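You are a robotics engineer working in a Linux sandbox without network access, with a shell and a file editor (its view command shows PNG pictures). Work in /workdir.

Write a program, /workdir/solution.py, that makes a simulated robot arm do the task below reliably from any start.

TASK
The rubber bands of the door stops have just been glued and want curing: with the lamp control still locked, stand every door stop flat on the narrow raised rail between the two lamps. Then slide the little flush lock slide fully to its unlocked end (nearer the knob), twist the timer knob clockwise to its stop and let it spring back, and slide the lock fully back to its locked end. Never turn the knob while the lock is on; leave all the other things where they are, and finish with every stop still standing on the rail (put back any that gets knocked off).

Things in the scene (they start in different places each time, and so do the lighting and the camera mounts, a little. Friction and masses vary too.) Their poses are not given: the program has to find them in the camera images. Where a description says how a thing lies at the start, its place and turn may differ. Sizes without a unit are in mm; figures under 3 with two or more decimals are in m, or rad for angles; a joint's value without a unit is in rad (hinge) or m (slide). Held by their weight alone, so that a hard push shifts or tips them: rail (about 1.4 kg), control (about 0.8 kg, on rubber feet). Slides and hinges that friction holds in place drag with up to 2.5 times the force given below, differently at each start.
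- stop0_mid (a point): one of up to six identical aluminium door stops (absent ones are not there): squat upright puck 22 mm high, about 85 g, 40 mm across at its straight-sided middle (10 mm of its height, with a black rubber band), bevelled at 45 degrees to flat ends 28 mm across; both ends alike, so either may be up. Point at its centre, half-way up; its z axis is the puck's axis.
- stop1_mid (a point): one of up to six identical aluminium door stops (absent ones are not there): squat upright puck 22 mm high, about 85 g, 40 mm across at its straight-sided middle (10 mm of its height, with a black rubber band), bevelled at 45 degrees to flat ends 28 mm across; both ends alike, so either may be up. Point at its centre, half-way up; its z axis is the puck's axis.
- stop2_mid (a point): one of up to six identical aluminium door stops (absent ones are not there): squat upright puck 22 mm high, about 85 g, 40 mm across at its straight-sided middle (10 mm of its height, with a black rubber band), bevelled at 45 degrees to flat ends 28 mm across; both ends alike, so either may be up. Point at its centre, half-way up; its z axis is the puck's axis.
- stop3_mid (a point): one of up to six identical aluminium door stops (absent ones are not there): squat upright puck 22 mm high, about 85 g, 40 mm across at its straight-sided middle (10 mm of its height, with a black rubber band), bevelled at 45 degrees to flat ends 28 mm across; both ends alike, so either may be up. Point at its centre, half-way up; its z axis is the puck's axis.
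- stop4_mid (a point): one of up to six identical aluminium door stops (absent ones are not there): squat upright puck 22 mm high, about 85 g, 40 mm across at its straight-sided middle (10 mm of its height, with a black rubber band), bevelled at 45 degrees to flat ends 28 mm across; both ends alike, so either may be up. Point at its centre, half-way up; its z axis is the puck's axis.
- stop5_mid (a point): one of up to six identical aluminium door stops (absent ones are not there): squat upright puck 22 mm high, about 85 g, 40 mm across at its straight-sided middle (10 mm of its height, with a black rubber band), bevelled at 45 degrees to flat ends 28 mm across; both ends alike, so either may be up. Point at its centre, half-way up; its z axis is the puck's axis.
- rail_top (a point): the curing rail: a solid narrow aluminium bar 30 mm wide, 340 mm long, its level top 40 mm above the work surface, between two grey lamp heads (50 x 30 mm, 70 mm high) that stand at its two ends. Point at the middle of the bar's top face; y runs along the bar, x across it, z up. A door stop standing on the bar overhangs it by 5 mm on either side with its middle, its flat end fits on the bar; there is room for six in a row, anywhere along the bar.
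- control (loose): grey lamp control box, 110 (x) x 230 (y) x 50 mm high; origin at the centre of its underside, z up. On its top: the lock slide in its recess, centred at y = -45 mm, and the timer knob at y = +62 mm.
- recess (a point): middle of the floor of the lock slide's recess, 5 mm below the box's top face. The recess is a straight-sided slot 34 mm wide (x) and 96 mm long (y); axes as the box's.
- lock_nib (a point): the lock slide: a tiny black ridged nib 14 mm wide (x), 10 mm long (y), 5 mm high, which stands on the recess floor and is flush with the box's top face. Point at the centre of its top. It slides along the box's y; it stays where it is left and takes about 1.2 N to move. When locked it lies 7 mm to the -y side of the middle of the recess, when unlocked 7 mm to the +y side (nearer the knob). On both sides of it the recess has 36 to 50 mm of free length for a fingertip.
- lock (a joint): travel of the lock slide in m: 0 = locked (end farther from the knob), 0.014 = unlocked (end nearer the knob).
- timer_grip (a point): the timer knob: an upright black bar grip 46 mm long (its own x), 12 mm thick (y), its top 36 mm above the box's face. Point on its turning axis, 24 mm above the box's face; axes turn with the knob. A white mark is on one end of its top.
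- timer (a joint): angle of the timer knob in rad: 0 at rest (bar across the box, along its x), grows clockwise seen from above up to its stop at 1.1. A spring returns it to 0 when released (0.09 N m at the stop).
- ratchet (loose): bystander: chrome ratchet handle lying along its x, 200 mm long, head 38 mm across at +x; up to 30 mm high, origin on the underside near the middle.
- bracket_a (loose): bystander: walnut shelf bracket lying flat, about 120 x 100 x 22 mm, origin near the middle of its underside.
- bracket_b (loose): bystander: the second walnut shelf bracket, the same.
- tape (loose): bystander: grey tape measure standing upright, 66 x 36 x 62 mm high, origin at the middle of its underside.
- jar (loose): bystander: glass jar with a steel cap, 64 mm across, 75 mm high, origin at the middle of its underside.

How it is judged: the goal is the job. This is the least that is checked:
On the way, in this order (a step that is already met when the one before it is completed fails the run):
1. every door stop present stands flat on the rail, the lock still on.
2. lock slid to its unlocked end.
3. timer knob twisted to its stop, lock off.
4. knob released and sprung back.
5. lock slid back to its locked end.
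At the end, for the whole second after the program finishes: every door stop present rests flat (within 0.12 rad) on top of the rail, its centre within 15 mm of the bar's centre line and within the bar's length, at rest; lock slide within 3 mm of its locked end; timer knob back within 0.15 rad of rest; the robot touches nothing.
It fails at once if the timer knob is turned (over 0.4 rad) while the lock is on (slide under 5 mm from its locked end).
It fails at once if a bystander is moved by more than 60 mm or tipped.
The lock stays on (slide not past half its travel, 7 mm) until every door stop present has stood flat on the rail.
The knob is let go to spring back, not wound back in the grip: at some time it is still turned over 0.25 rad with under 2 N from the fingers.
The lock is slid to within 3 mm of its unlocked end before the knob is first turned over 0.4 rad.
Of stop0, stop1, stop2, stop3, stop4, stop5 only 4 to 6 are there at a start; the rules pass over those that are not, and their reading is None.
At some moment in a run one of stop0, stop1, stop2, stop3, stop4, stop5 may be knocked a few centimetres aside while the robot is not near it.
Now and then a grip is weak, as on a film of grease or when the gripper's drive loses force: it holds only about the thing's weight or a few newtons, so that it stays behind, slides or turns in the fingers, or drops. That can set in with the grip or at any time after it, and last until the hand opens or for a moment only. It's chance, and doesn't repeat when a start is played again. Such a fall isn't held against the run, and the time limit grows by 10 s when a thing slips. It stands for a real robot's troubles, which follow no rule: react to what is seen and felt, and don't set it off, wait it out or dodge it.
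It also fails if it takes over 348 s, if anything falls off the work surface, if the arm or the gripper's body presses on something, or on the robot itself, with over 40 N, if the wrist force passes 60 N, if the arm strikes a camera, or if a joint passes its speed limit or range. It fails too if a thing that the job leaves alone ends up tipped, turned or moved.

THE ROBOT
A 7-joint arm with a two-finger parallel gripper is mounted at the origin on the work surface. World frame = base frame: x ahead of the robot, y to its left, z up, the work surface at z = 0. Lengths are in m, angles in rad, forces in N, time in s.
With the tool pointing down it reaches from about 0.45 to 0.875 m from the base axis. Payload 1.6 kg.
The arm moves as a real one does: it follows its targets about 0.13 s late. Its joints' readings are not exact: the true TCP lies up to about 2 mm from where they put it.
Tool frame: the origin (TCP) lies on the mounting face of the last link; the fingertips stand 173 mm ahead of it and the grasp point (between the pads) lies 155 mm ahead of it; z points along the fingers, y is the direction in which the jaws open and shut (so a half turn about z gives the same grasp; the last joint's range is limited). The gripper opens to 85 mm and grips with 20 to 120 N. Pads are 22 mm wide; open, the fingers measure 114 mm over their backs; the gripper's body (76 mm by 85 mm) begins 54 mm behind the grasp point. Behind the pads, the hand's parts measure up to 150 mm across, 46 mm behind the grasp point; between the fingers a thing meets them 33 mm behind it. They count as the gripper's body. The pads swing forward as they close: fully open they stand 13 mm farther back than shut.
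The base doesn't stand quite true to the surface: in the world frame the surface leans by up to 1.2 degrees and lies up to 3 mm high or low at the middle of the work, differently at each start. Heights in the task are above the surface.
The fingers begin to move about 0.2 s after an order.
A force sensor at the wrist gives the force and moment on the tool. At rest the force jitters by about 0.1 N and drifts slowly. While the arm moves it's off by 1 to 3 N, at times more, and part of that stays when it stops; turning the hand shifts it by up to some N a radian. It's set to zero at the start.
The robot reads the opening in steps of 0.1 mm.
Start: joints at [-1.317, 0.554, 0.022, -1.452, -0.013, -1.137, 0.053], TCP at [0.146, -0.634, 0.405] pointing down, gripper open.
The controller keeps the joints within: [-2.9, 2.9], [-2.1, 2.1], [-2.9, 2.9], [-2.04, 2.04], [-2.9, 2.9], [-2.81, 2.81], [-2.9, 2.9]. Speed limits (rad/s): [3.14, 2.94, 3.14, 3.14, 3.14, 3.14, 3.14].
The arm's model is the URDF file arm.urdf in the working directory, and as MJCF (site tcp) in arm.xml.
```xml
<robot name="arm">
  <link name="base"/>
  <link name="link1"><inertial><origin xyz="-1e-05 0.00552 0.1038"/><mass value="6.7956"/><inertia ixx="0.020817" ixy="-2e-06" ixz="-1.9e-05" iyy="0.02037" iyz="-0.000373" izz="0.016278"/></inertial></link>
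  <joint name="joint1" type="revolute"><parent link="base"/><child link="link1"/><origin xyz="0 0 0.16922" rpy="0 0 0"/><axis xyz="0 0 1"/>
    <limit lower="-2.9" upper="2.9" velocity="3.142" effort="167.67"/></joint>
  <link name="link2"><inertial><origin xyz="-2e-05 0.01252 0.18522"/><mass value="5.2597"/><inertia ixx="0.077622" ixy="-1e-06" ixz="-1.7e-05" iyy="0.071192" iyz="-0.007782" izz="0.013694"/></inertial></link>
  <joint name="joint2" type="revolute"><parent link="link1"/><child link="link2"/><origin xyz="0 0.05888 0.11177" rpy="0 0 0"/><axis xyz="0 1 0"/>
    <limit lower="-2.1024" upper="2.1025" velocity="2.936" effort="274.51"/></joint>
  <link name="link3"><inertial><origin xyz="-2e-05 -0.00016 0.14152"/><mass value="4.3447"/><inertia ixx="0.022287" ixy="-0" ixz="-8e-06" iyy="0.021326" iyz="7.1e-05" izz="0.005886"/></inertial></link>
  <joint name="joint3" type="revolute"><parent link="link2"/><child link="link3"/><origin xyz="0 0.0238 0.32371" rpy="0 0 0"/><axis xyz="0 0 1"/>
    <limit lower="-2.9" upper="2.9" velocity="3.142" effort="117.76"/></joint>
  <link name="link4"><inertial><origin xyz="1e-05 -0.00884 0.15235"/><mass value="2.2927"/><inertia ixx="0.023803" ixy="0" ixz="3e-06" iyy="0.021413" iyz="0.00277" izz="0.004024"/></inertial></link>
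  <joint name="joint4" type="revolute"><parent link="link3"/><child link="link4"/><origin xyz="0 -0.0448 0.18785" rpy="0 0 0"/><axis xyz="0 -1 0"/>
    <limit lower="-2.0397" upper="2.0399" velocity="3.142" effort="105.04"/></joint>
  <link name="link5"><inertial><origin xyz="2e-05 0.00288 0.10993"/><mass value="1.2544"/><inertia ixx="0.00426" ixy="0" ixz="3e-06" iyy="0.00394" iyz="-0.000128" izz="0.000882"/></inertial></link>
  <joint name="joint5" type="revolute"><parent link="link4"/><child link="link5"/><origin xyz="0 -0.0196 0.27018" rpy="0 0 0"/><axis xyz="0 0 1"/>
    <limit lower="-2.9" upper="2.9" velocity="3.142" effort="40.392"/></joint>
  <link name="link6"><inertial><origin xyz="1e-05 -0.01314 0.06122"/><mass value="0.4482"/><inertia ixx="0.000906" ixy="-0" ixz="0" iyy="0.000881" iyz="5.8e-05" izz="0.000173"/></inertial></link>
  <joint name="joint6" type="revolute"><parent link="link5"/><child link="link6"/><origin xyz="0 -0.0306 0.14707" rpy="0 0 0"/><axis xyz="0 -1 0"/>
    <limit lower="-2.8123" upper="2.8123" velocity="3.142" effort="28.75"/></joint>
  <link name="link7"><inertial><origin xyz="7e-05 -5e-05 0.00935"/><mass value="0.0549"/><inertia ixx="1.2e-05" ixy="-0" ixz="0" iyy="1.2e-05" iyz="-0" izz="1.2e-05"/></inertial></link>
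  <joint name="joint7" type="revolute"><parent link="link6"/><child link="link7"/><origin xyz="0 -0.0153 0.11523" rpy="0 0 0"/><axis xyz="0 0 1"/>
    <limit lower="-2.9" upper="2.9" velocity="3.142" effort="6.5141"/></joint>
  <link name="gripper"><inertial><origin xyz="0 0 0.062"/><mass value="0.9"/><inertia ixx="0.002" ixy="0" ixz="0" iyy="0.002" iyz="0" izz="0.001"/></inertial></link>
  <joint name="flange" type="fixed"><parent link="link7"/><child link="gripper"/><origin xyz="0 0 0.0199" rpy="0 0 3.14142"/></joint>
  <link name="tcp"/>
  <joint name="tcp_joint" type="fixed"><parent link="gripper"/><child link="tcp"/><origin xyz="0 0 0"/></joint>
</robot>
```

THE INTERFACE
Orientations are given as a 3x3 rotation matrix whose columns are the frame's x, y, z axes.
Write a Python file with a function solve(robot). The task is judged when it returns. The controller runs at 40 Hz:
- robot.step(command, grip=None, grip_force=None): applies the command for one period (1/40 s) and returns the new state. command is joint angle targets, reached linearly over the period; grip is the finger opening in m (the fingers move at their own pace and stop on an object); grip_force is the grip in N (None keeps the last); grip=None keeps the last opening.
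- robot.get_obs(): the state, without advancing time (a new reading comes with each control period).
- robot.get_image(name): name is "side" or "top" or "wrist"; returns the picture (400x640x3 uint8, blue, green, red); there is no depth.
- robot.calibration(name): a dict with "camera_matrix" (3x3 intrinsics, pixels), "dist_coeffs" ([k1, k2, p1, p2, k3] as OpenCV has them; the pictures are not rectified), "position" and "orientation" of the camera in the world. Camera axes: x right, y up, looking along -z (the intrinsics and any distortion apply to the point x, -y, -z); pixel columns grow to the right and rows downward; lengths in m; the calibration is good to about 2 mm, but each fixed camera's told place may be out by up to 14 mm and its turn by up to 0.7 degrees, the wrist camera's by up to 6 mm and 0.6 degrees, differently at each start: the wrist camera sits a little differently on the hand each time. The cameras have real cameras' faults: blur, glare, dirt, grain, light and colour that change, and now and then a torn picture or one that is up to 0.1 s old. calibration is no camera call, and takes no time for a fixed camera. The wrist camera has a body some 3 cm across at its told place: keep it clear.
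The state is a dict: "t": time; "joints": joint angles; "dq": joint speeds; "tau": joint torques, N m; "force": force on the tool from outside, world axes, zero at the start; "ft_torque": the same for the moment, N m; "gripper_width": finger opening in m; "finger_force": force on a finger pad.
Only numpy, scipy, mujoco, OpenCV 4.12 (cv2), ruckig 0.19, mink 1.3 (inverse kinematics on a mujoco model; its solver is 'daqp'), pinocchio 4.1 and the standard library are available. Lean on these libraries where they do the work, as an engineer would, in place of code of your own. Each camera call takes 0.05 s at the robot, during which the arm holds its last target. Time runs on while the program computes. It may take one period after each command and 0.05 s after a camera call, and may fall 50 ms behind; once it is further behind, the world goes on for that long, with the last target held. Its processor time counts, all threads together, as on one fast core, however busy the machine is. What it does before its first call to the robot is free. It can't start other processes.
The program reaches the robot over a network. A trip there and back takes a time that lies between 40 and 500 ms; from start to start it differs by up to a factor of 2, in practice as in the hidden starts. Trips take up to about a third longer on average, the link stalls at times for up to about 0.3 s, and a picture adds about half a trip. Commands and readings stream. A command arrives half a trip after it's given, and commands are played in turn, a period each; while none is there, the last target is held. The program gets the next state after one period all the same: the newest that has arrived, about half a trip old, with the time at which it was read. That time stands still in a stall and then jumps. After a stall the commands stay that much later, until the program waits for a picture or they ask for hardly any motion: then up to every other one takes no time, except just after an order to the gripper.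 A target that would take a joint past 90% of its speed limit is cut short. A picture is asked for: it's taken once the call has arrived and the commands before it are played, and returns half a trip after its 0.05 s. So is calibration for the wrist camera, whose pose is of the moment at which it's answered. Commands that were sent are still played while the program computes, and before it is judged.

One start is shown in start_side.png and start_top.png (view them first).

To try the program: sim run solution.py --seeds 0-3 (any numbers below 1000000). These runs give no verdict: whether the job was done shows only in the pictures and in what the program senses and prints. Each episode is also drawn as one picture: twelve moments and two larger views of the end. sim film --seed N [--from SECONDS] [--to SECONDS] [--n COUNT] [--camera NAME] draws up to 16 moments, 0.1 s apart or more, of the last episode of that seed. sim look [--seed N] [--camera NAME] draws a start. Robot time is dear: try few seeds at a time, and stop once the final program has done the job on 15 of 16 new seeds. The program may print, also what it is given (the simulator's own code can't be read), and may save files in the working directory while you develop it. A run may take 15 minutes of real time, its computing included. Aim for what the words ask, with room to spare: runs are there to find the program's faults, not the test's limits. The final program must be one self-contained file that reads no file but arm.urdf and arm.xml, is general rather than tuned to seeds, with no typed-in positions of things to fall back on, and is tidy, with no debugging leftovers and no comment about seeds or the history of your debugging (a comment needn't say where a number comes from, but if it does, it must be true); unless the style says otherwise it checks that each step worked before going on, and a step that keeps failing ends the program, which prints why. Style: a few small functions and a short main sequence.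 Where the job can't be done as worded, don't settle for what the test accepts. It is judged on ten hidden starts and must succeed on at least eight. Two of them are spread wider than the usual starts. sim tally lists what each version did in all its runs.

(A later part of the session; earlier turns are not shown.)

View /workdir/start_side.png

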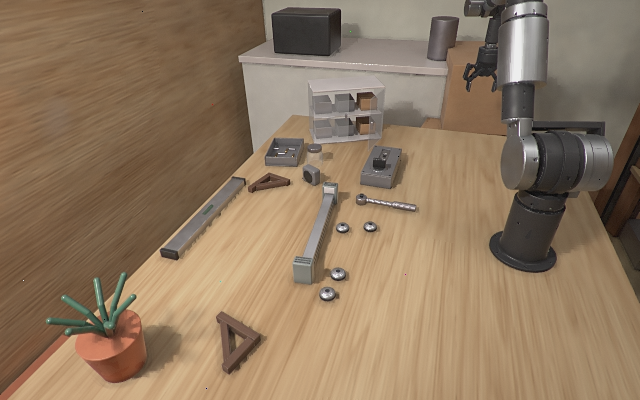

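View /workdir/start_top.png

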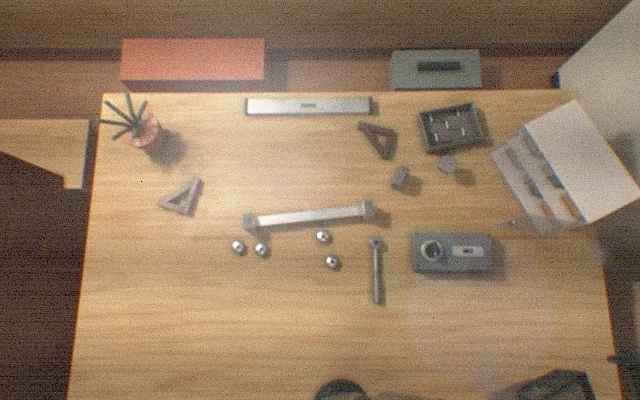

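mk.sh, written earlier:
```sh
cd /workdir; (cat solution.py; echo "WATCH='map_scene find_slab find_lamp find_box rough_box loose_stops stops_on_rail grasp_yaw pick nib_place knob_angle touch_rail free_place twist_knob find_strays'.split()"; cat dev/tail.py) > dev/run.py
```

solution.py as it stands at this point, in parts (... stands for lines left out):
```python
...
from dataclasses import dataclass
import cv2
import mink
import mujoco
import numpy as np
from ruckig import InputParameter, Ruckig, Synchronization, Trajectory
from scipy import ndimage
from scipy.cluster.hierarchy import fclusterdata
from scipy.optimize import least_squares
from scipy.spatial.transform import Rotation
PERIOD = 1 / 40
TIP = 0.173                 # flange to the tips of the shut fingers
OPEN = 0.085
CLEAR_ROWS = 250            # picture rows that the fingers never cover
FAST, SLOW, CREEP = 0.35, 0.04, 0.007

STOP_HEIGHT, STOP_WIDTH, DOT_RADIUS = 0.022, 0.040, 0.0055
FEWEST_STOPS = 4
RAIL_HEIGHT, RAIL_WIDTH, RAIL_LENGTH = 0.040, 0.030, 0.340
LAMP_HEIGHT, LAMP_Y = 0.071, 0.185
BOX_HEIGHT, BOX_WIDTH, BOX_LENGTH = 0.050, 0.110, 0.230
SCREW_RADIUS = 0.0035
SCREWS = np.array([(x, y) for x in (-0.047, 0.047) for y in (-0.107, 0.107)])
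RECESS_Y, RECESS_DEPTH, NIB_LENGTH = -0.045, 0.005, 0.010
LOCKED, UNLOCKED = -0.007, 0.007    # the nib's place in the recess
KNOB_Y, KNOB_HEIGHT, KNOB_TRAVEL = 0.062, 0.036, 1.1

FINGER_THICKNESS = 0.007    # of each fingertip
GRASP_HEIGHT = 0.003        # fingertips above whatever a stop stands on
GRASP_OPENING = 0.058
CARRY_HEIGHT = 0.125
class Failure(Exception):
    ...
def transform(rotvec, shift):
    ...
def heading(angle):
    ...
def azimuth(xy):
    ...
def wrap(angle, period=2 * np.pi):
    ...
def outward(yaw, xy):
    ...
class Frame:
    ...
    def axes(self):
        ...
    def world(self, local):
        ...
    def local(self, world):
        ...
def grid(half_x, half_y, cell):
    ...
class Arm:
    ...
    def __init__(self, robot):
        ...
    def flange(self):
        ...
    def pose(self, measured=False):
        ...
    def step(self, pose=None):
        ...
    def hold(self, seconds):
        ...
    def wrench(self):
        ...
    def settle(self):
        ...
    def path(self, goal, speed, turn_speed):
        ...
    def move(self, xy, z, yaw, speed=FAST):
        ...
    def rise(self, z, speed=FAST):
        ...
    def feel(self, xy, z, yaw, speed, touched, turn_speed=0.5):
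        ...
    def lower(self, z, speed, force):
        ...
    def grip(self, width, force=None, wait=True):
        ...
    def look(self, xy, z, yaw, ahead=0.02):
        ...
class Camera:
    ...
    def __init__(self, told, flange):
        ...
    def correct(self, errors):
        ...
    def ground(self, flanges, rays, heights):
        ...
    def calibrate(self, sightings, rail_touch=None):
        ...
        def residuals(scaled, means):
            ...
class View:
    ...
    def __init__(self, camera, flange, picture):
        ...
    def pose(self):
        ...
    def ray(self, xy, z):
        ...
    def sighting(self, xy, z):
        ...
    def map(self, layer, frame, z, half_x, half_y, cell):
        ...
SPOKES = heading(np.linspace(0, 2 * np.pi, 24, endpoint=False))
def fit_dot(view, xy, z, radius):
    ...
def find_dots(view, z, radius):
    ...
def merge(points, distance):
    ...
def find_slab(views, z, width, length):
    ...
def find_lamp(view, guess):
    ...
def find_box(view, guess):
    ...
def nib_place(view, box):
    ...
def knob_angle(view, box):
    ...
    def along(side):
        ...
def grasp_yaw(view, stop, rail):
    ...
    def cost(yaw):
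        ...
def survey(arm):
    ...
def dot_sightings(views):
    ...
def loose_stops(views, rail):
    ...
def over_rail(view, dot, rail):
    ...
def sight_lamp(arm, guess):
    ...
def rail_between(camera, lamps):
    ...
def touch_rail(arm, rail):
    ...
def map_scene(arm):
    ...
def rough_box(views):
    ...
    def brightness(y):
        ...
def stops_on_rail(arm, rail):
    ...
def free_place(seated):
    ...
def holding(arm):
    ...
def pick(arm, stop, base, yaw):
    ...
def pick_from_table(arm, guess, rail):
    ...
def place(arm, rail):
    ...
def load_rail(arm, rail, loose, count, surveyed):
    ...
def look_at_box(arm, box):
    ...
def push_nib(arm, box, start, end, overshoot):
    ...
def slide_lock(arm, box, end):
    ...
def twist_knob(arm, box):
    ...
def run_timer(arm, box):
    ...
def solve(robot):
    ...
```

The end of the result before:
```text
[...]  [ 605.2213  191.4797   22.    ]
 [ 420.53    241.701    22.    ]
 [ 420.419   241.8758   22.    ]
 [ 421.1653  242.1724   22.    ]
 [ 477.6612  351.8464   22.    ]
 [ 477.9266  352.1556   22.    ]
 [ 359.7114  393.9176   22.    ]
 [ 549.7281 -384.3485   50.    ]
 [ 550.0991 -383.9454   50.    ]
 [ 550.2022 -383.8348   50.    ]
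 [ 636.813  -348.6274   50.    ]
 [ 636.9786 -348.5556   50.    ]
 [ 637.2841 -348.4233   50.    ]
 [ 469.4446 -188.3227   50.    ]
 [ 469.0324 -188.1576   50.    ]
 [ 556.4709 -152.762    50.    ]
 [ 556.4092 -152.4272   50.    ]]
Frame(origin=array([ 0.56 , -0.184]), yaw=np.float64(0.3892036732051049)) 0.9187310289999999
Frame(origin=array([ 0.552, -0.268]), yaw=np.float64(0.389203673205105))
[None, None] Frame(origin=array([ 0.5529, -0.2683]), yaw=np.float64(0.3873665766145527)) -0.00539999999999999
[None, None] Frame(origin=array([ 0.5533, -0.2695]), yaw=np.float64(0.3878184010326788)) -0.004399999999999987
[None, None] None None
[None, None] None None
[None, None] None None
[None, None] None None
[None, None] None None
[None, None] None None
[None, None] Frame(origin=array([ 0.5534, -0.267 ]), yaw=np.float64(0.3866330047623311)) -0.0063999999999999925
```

```bash
cd /workdir; sed -i 's/(-0.107, 0.107)/(-0.106, 0.106)/' solution.py; sh dev/mk.sh; time sim run dev/run.py --seeds 0
```

```text
seed 0: ran (183.31 s, 1.46 s of it while the program computed)
  peaks (forces smoothed over 0.04 s; joint_speed as a share of its limit): {'wrist_N': 21.34, 'joint_speed': 0.7}
  printed:
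     56.7 s: 1 stops on the rail
     72.9 s: 2 stops on the rail
     88.7 s: 3 stops on the rail
    105.7 s: 4 stops on the rail
    121.5 s: 5 stops on the rail
    126.2 s: 5 stops on the rail
    145.2 s: 5 stops on the rail
    148.0 s: lock at 0.2 mm
    157.8 s: lock at 13.6 mm
    168.2 s: knob's stop felt: True, now at 0.00 rad
    169.3 s: lock at 13.6 mm
    179.0 s: lock at -0.2 mm
    done: 5 stops on the rail, timer run, lock on
    log 34478 errors [ 1.9242 -0.4728 12.423  -0.7861 -4.0153 -1.1605 10.0773 -2.9076  2.5259]
seed 0 drawn, picture: /workdir/pics/film_5_0.png
1 run

real	3m11.067s
user	0m0.033s
sys	0m0.008s
```

View /workdir/pics/film_5_0.png

```bash
cd /workdir; cat > dev/lib.py <<'E'
import sys,time,pickle,glob,copy; sys.path.insert(0,'/workdir')
from solution import *
np.set_printoptions(precision=4,suppress=True,linewidth=200)
M=mujoco.MjModel.from_xml_path('/workdir/arm.xml')
fk=lambda q: mink.Configuration(M,np.array(q)).get_transform_frame_to_world('tcp','site').as_matrix()
def load(k):
    L=pickle.load(open(f'/workdir/data/run_{k}.pkl','rb')); c=Camera.__new__(Camera); c.matrix,c.distortion,c.told_mount=L['cam']; c.correct(L['views'][-1][3]); return L,c
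def view(L,c,i): return View(c,L['views'][i][1],L['views'][i][2])
def sheet(L,idx,name='/workdir/data/m.png',cols=3,s=1):
    I=[]
    for i in idx:
        im=L['views'][i][2].copy(); cv2.putText(im,f"{i} t={L['views'][i][0]:.0f}",(5,20),0,.7,(0,255,0),2); I.append(cv2.resize(im,None,fx=s,fy=s,interpolation=cv2.INTER_AREA))
    I+=[I[0]*0]*(-len(I)%cols); cv2.imwrite(name,np.vstack([np.hstack(I[i:i+cols]) for i in range(0,len(I),cols)]))
def tip(c,q):
    h=np.linalg.inv(c.table)@fk(q); return np.r_[h[:3,3]+TIP*h[:3,2],azimuth(h[:,0])]
def events(L):
    for e in L['ev']: print(e[0],'%.1f-%.1f v%d'%e[1:4],e[4].replace('array','').replace('np.float64',''))
E
python -c "
exec(open('dev/lib.py').read())
L,c=load(34478); events(L); sheet(L,range(0,24),cols=4,s=.75)"
```

View /workdir/data/m.png

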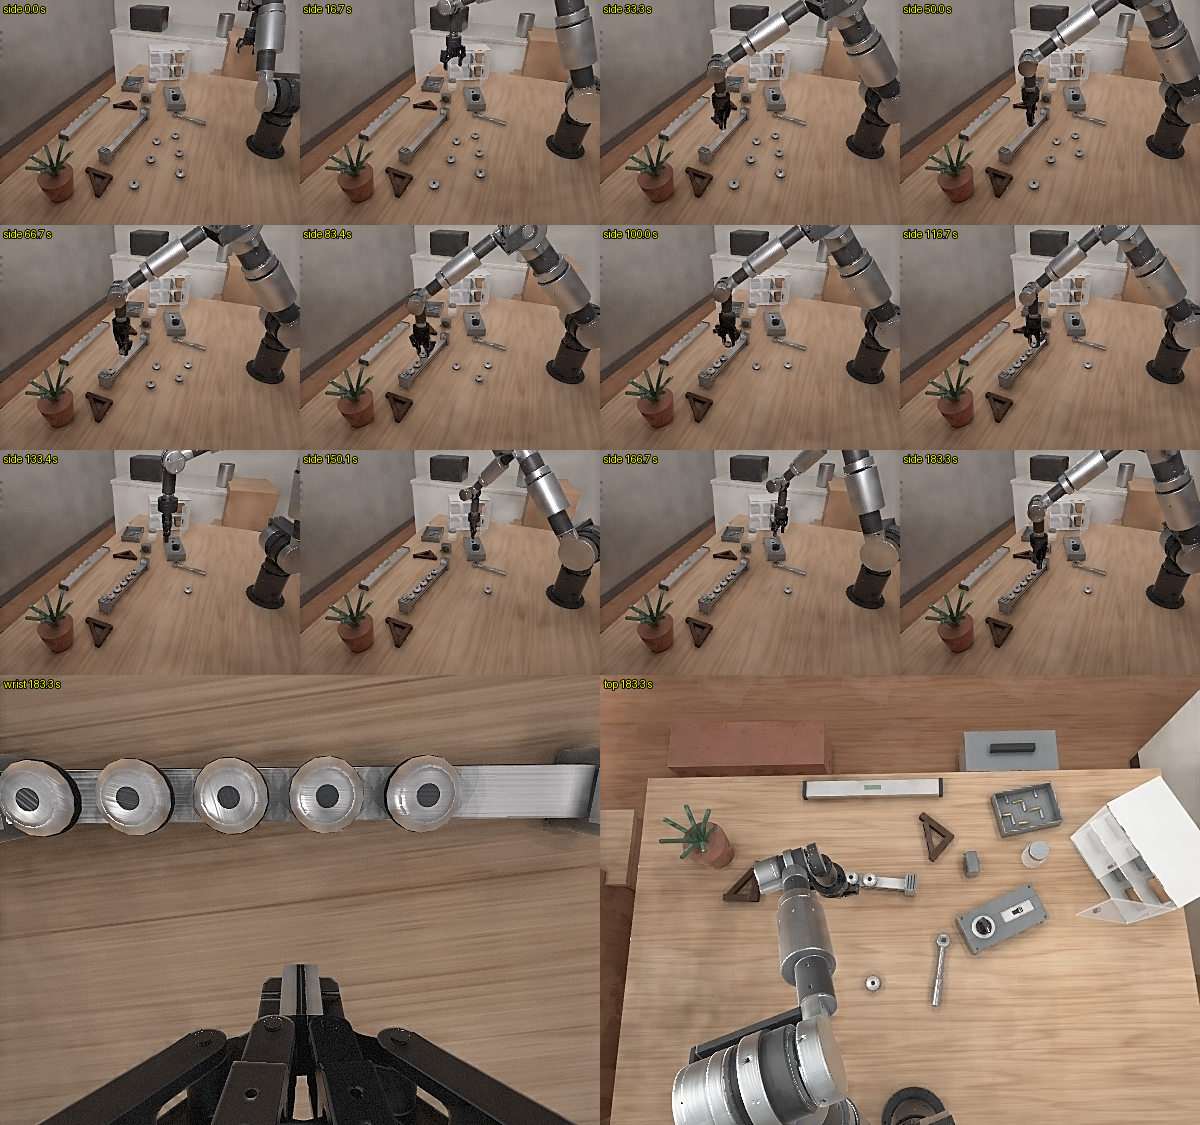

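```text
find_slab 15.2-15.2 v6 Frame(origin=([0.648, 0.172]), yaw=(-0.13079632679489528))
loose_stops 15.2-15.2 v6 [([0.3394, 0.3175]), ([0.4952, 0.4375]), ([0.4825, 0.2872]), ([0.3708, 0.2038]), ([0.4961, 0.1684]), ([0.421 , 0.0901])]
find_slab 26.0-26.0 v10 Frame(origin=([0.652, 0.172]), yaw=(-0.13079632679489533))
find_lamp 29.5-29.5 v11 ([ 0.6305, -0.0067])
find_lamp 32.5-32.5 v12 ([0.6728, 0.3609])
touch_rail 32.5-37.3 v12 ([0.6516, 0.1766, 0.0445, 1.    ])
find_slab 37.3-37.3 v12 Frame(origin=([ 0.528, -0.26 ]), yaw=(0.42920367320510505))
rough_box 37.3-37.3 v12 Frame(origin=([ 0.528, -0.26 ]), yaw=(0.42920367320510505))
loose_stops 37.3-37.3 v12 [([0.3453, 0.3214]), ([0.5016, 0.4387]), ([0.4857, 0.2901]), ([0.3773, 0.2074]), ([0.5005, 0.169 ]), ([0.4255, 0.0938])]
map_scene 0.0-37.3 v12 (Frame(origin=([0.6517, 0.1771]), yaw=(-0.1146153030421646)), Frame(origin=([ 0.528, -0.26 ]), yaw=(0.42920367320510505)), [([0.3453, 0.3214]), ([0.5016, 0.4387]), ([0.4857, 0.2901]), ([0.3773, 0.2074]), ([0.5005, 0.169 ]), ([0.4255, 0.0938])])
stops_on_rail 37.3-39.1 v13 []
loose_stops 41.4-41.4 v14 [([0.3446, 0.3202]), ([0.3774, 0.206 ])]
grasp_yaw 41.4-41.4 v14 (1.926918973650607)
pick 41.4-46.6 v14 True
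stops_on_rail 46.6-49.3 v15 []
free_place 49.3-49.3 v15 (0.139)
stops_on_rail 54.3-56.7 v16 [([0.0008, 0.1403])]
loose_stops 58.8-58.8 v17 [([0.501 , 0.4388])]
grasp_yaw 58.8-58.8 v17 (0.3265656570135278)
pick 58.8-63.4 v17 True
stops_on_rail 63.4-65.4 v18 [([0.0006, 0.1406])]
free_place 65.4-65.4 v18 (0.08899999999999997)
stops_on_rail 70.5-72.9 v19 [([0.0006, 0.1402]), ([0.0006, 0.0879])]
loose_stops 74.9-74.9 v20 [([0.4851, 0.2903]), ([0.5002, 0.1695])]
grasp_yaw 74.9-74.9 v20 (0.5391791955752342)
pick 74.9-79.3 v20 True
stops_on_rail 79.3-81.4 v21 [([0.0009, 0.1402]), ([0.0008, 0.0877])]
free_place 81.4-81.4 v21 (0.03599999999999992)
stops_on_rail 86.3-88.7 v22 [([0.0006, 0.1402]), ([0.0007, 0.0877]), ([0.0005, 0.0353])]
loose_stops 91.5-91.5 v23 [([0.3759, 0.2063])]
grasp_yaw 91.5-91.5 v23 (0.7637076166835456)
pick 91.5-96.2 v23 True
stops_on_rail 96.2-98.3 v24 [([0.0006, 0.1405]), ([0.0006, 0.0881]), ([0.0005, 0.0356])]
free_place 98.3-98.3 v24 (-0.016000000000000125)
stops_on_rail 103.3-105.7 v25 [([0.0004, 0.0355]), ([ 0.0004, -0.0158]), ([0.0006, 0.1403]), ([0.0007, 0.0879])]
loose_stops 107.6-107.6 v26 [([0.4998, 0.1689])]
grasp_yaw 107.6-107.6 v26 (0.3258508152090381)
pick 107.6-112.0 v26 True
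stops_on_rail 112.0-113.8 v27 [([0.0007, 0.0353]), ([ 0.0005, -0.0161]), ([0.0008, 0.1401]), ([0.0007, 0.0878])]
free_place 113.8-113.8 v27 (-0.06800000000000017)
stops_on_rail 119.0-121.5 v28 [([0.0005, 0.1402]), ([0.0005, 0.0879]), ([0.0004, 0.0354]), ([ 0.0003, -0.0159]), ([ 0.0002, -0.0685])]
loose_stops 124.1-124.1 v29 []
stops_on_rail 124.1-126.2 v30 [([0.0007, 0.1406]), ([0.0007, 0.0882]), ([0.0007, 0.0356]), ([ 0.0005, -0.0157]), ([ 0.0004, -0.0683])]
loose_stops 142.5-142.5 v37 []
stops_on_rail 142.5-145.2 v38 [([0.0006, 0.1393]), ([0.0005, 0.0871]), ([0.0003, 0.0348]), ([ 0.0003, -0.0164]), ([ 0.0001, -0.0689])]
find_box 148.0-148.0 v39 Frame(origin=([ 0.5289, -0.2584]), yaw=(0.4248935100942635))
nib_place 148.0-148.0 v39 (-0.0067999999999999935)
find_box 157.8-157.8 v40 Frame(origin=([ 0.5288, -0.2581]), yaw=(0.42468744229540784))
nib_place 157.8-157.8 v40 (0.006600000000000042)
twist_knob 157.8-166.1 v40 np.True_
find_box 168.2-168.2 v41 Frame(origin=([ 0.5287, -0.2592]), yaw=(0.41751543650911477))
knob_angle 168.2-168.2 v41 (0.0)
find_box 169.3-169.3 v42 Frame(origin=([ 0.5285, -0.2594]), yaw=(0.41743419818085387))
nib_place 169.3-169.3 v42 (0.006600000000000042)
find_box 179.0-179.0 v43 Frame(origin=([ 0.5288, -0.2601]), yaw=(0.4183692195087971))
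nib_place 179.0-179.0 v43 (-0.007199999999999995)
stops_on_rail 179.0-181.8 v44 [([0.0006, 0.1402]), ([0.0007, 0.0879]), ([0.0005, 0.0355]), ([ 0.0003, -0.0159]), ([ 0.0003, -0.0684])]
```

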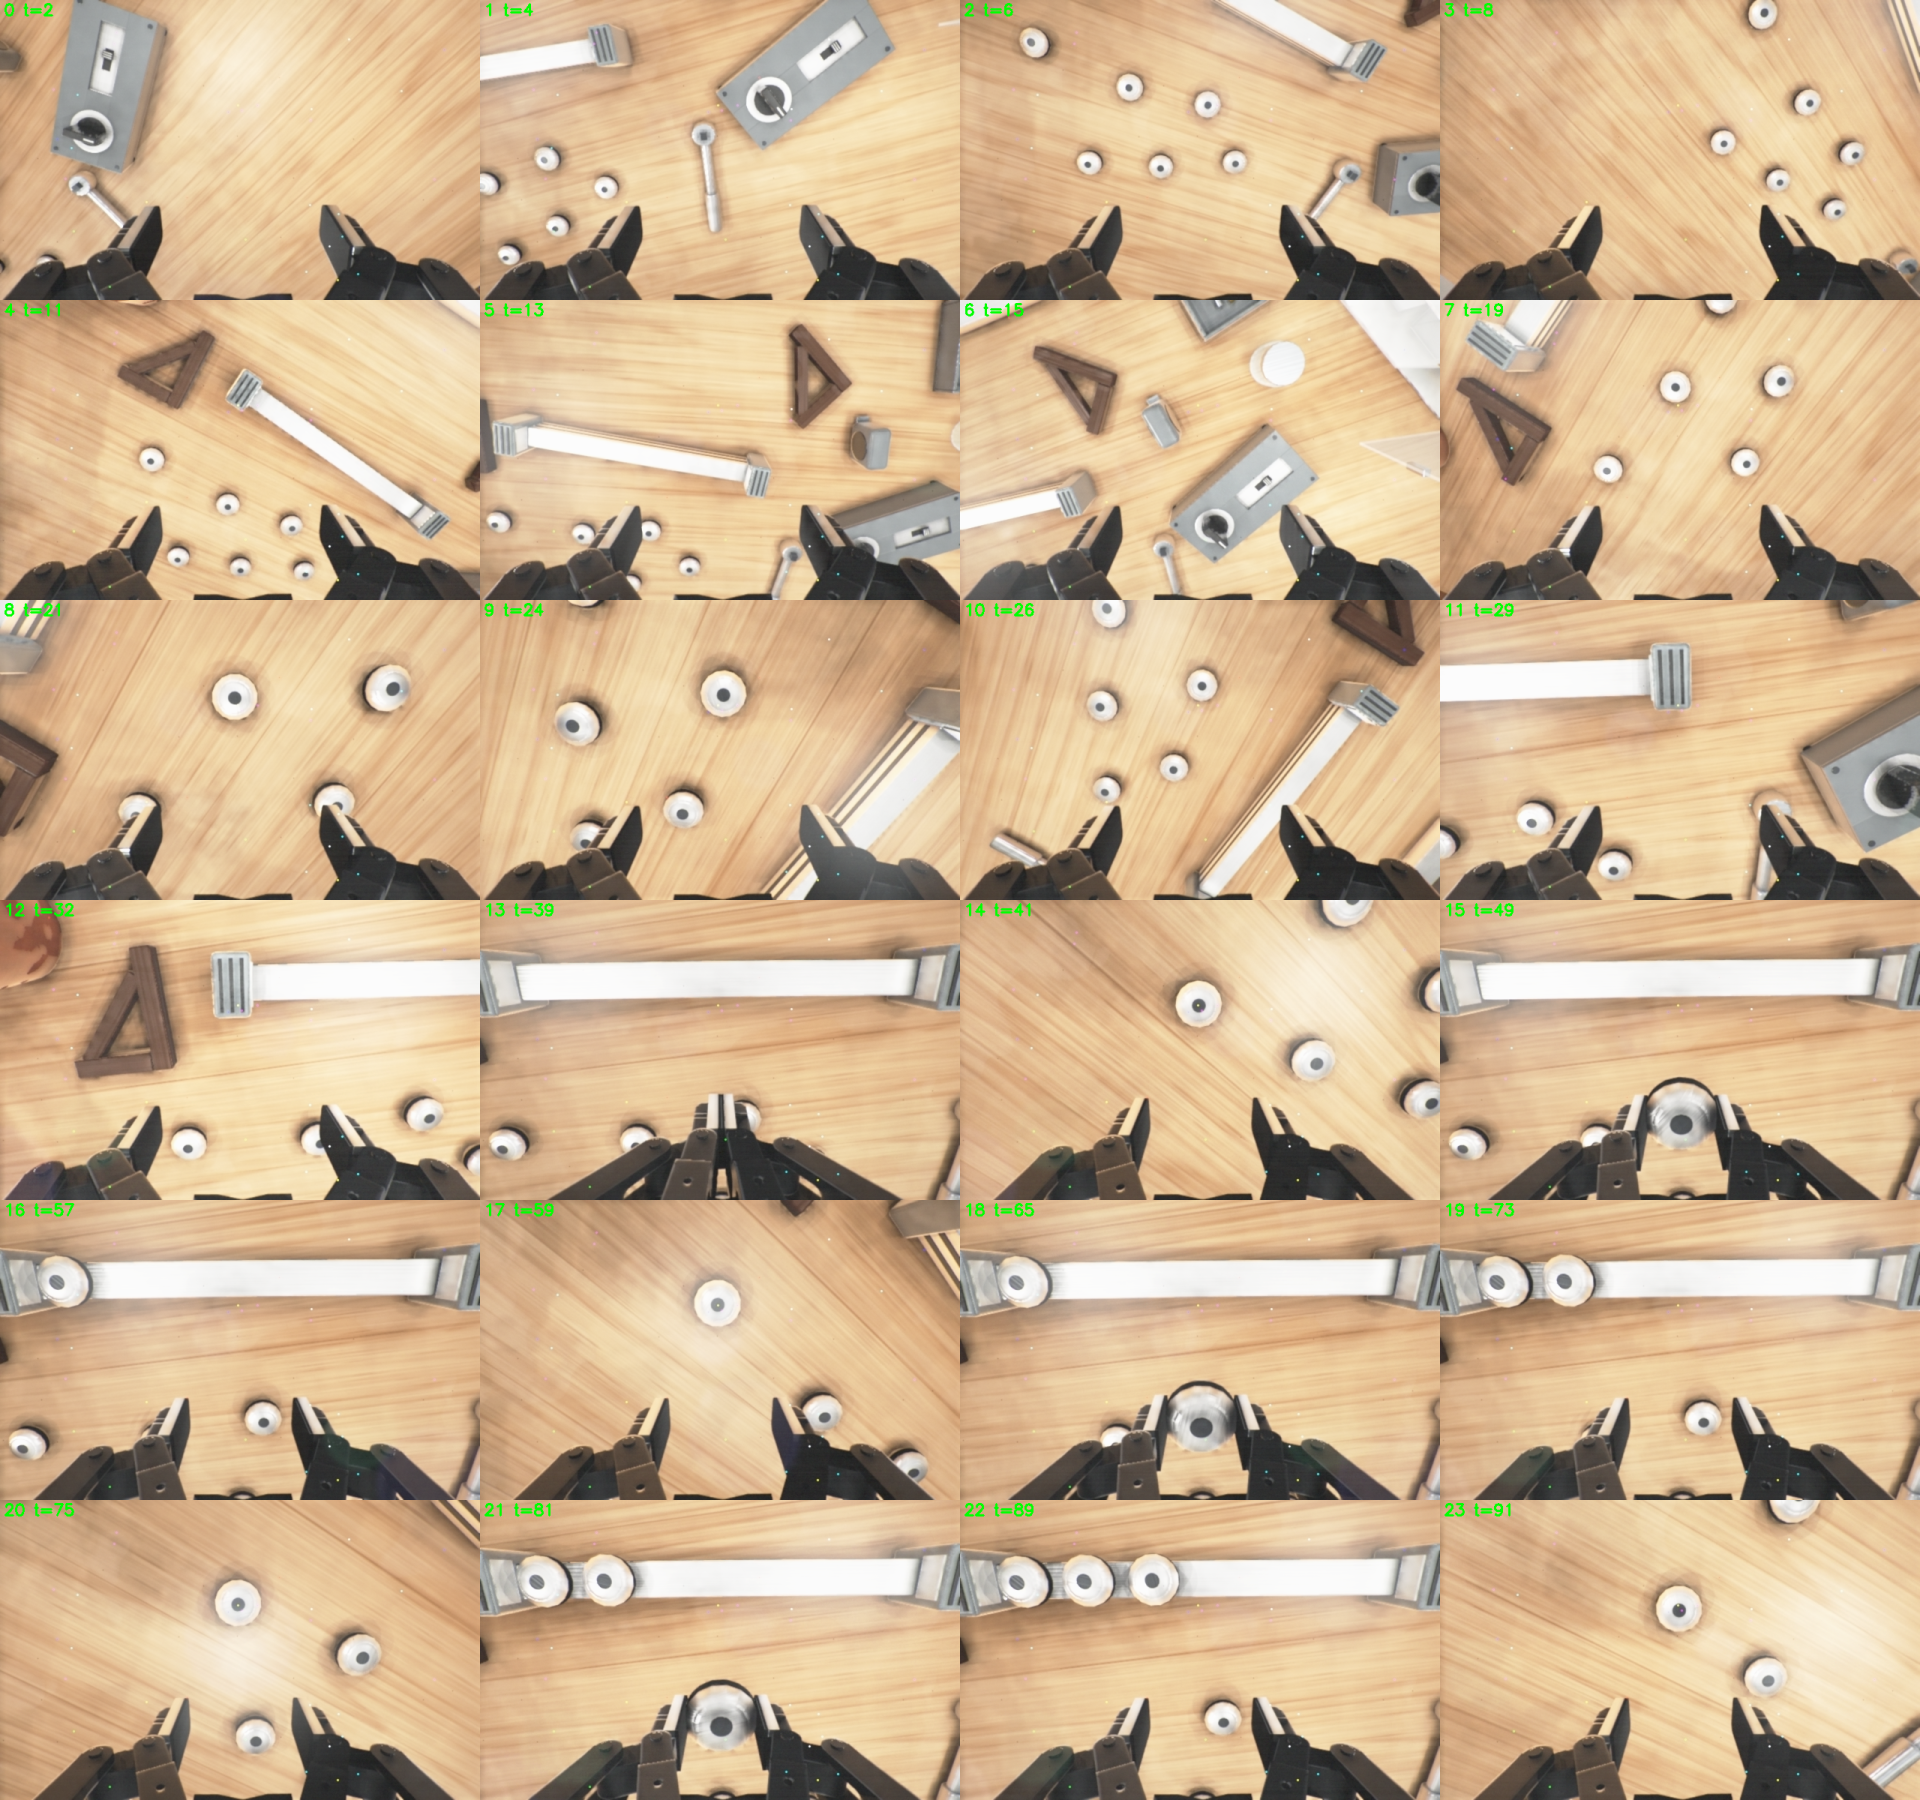

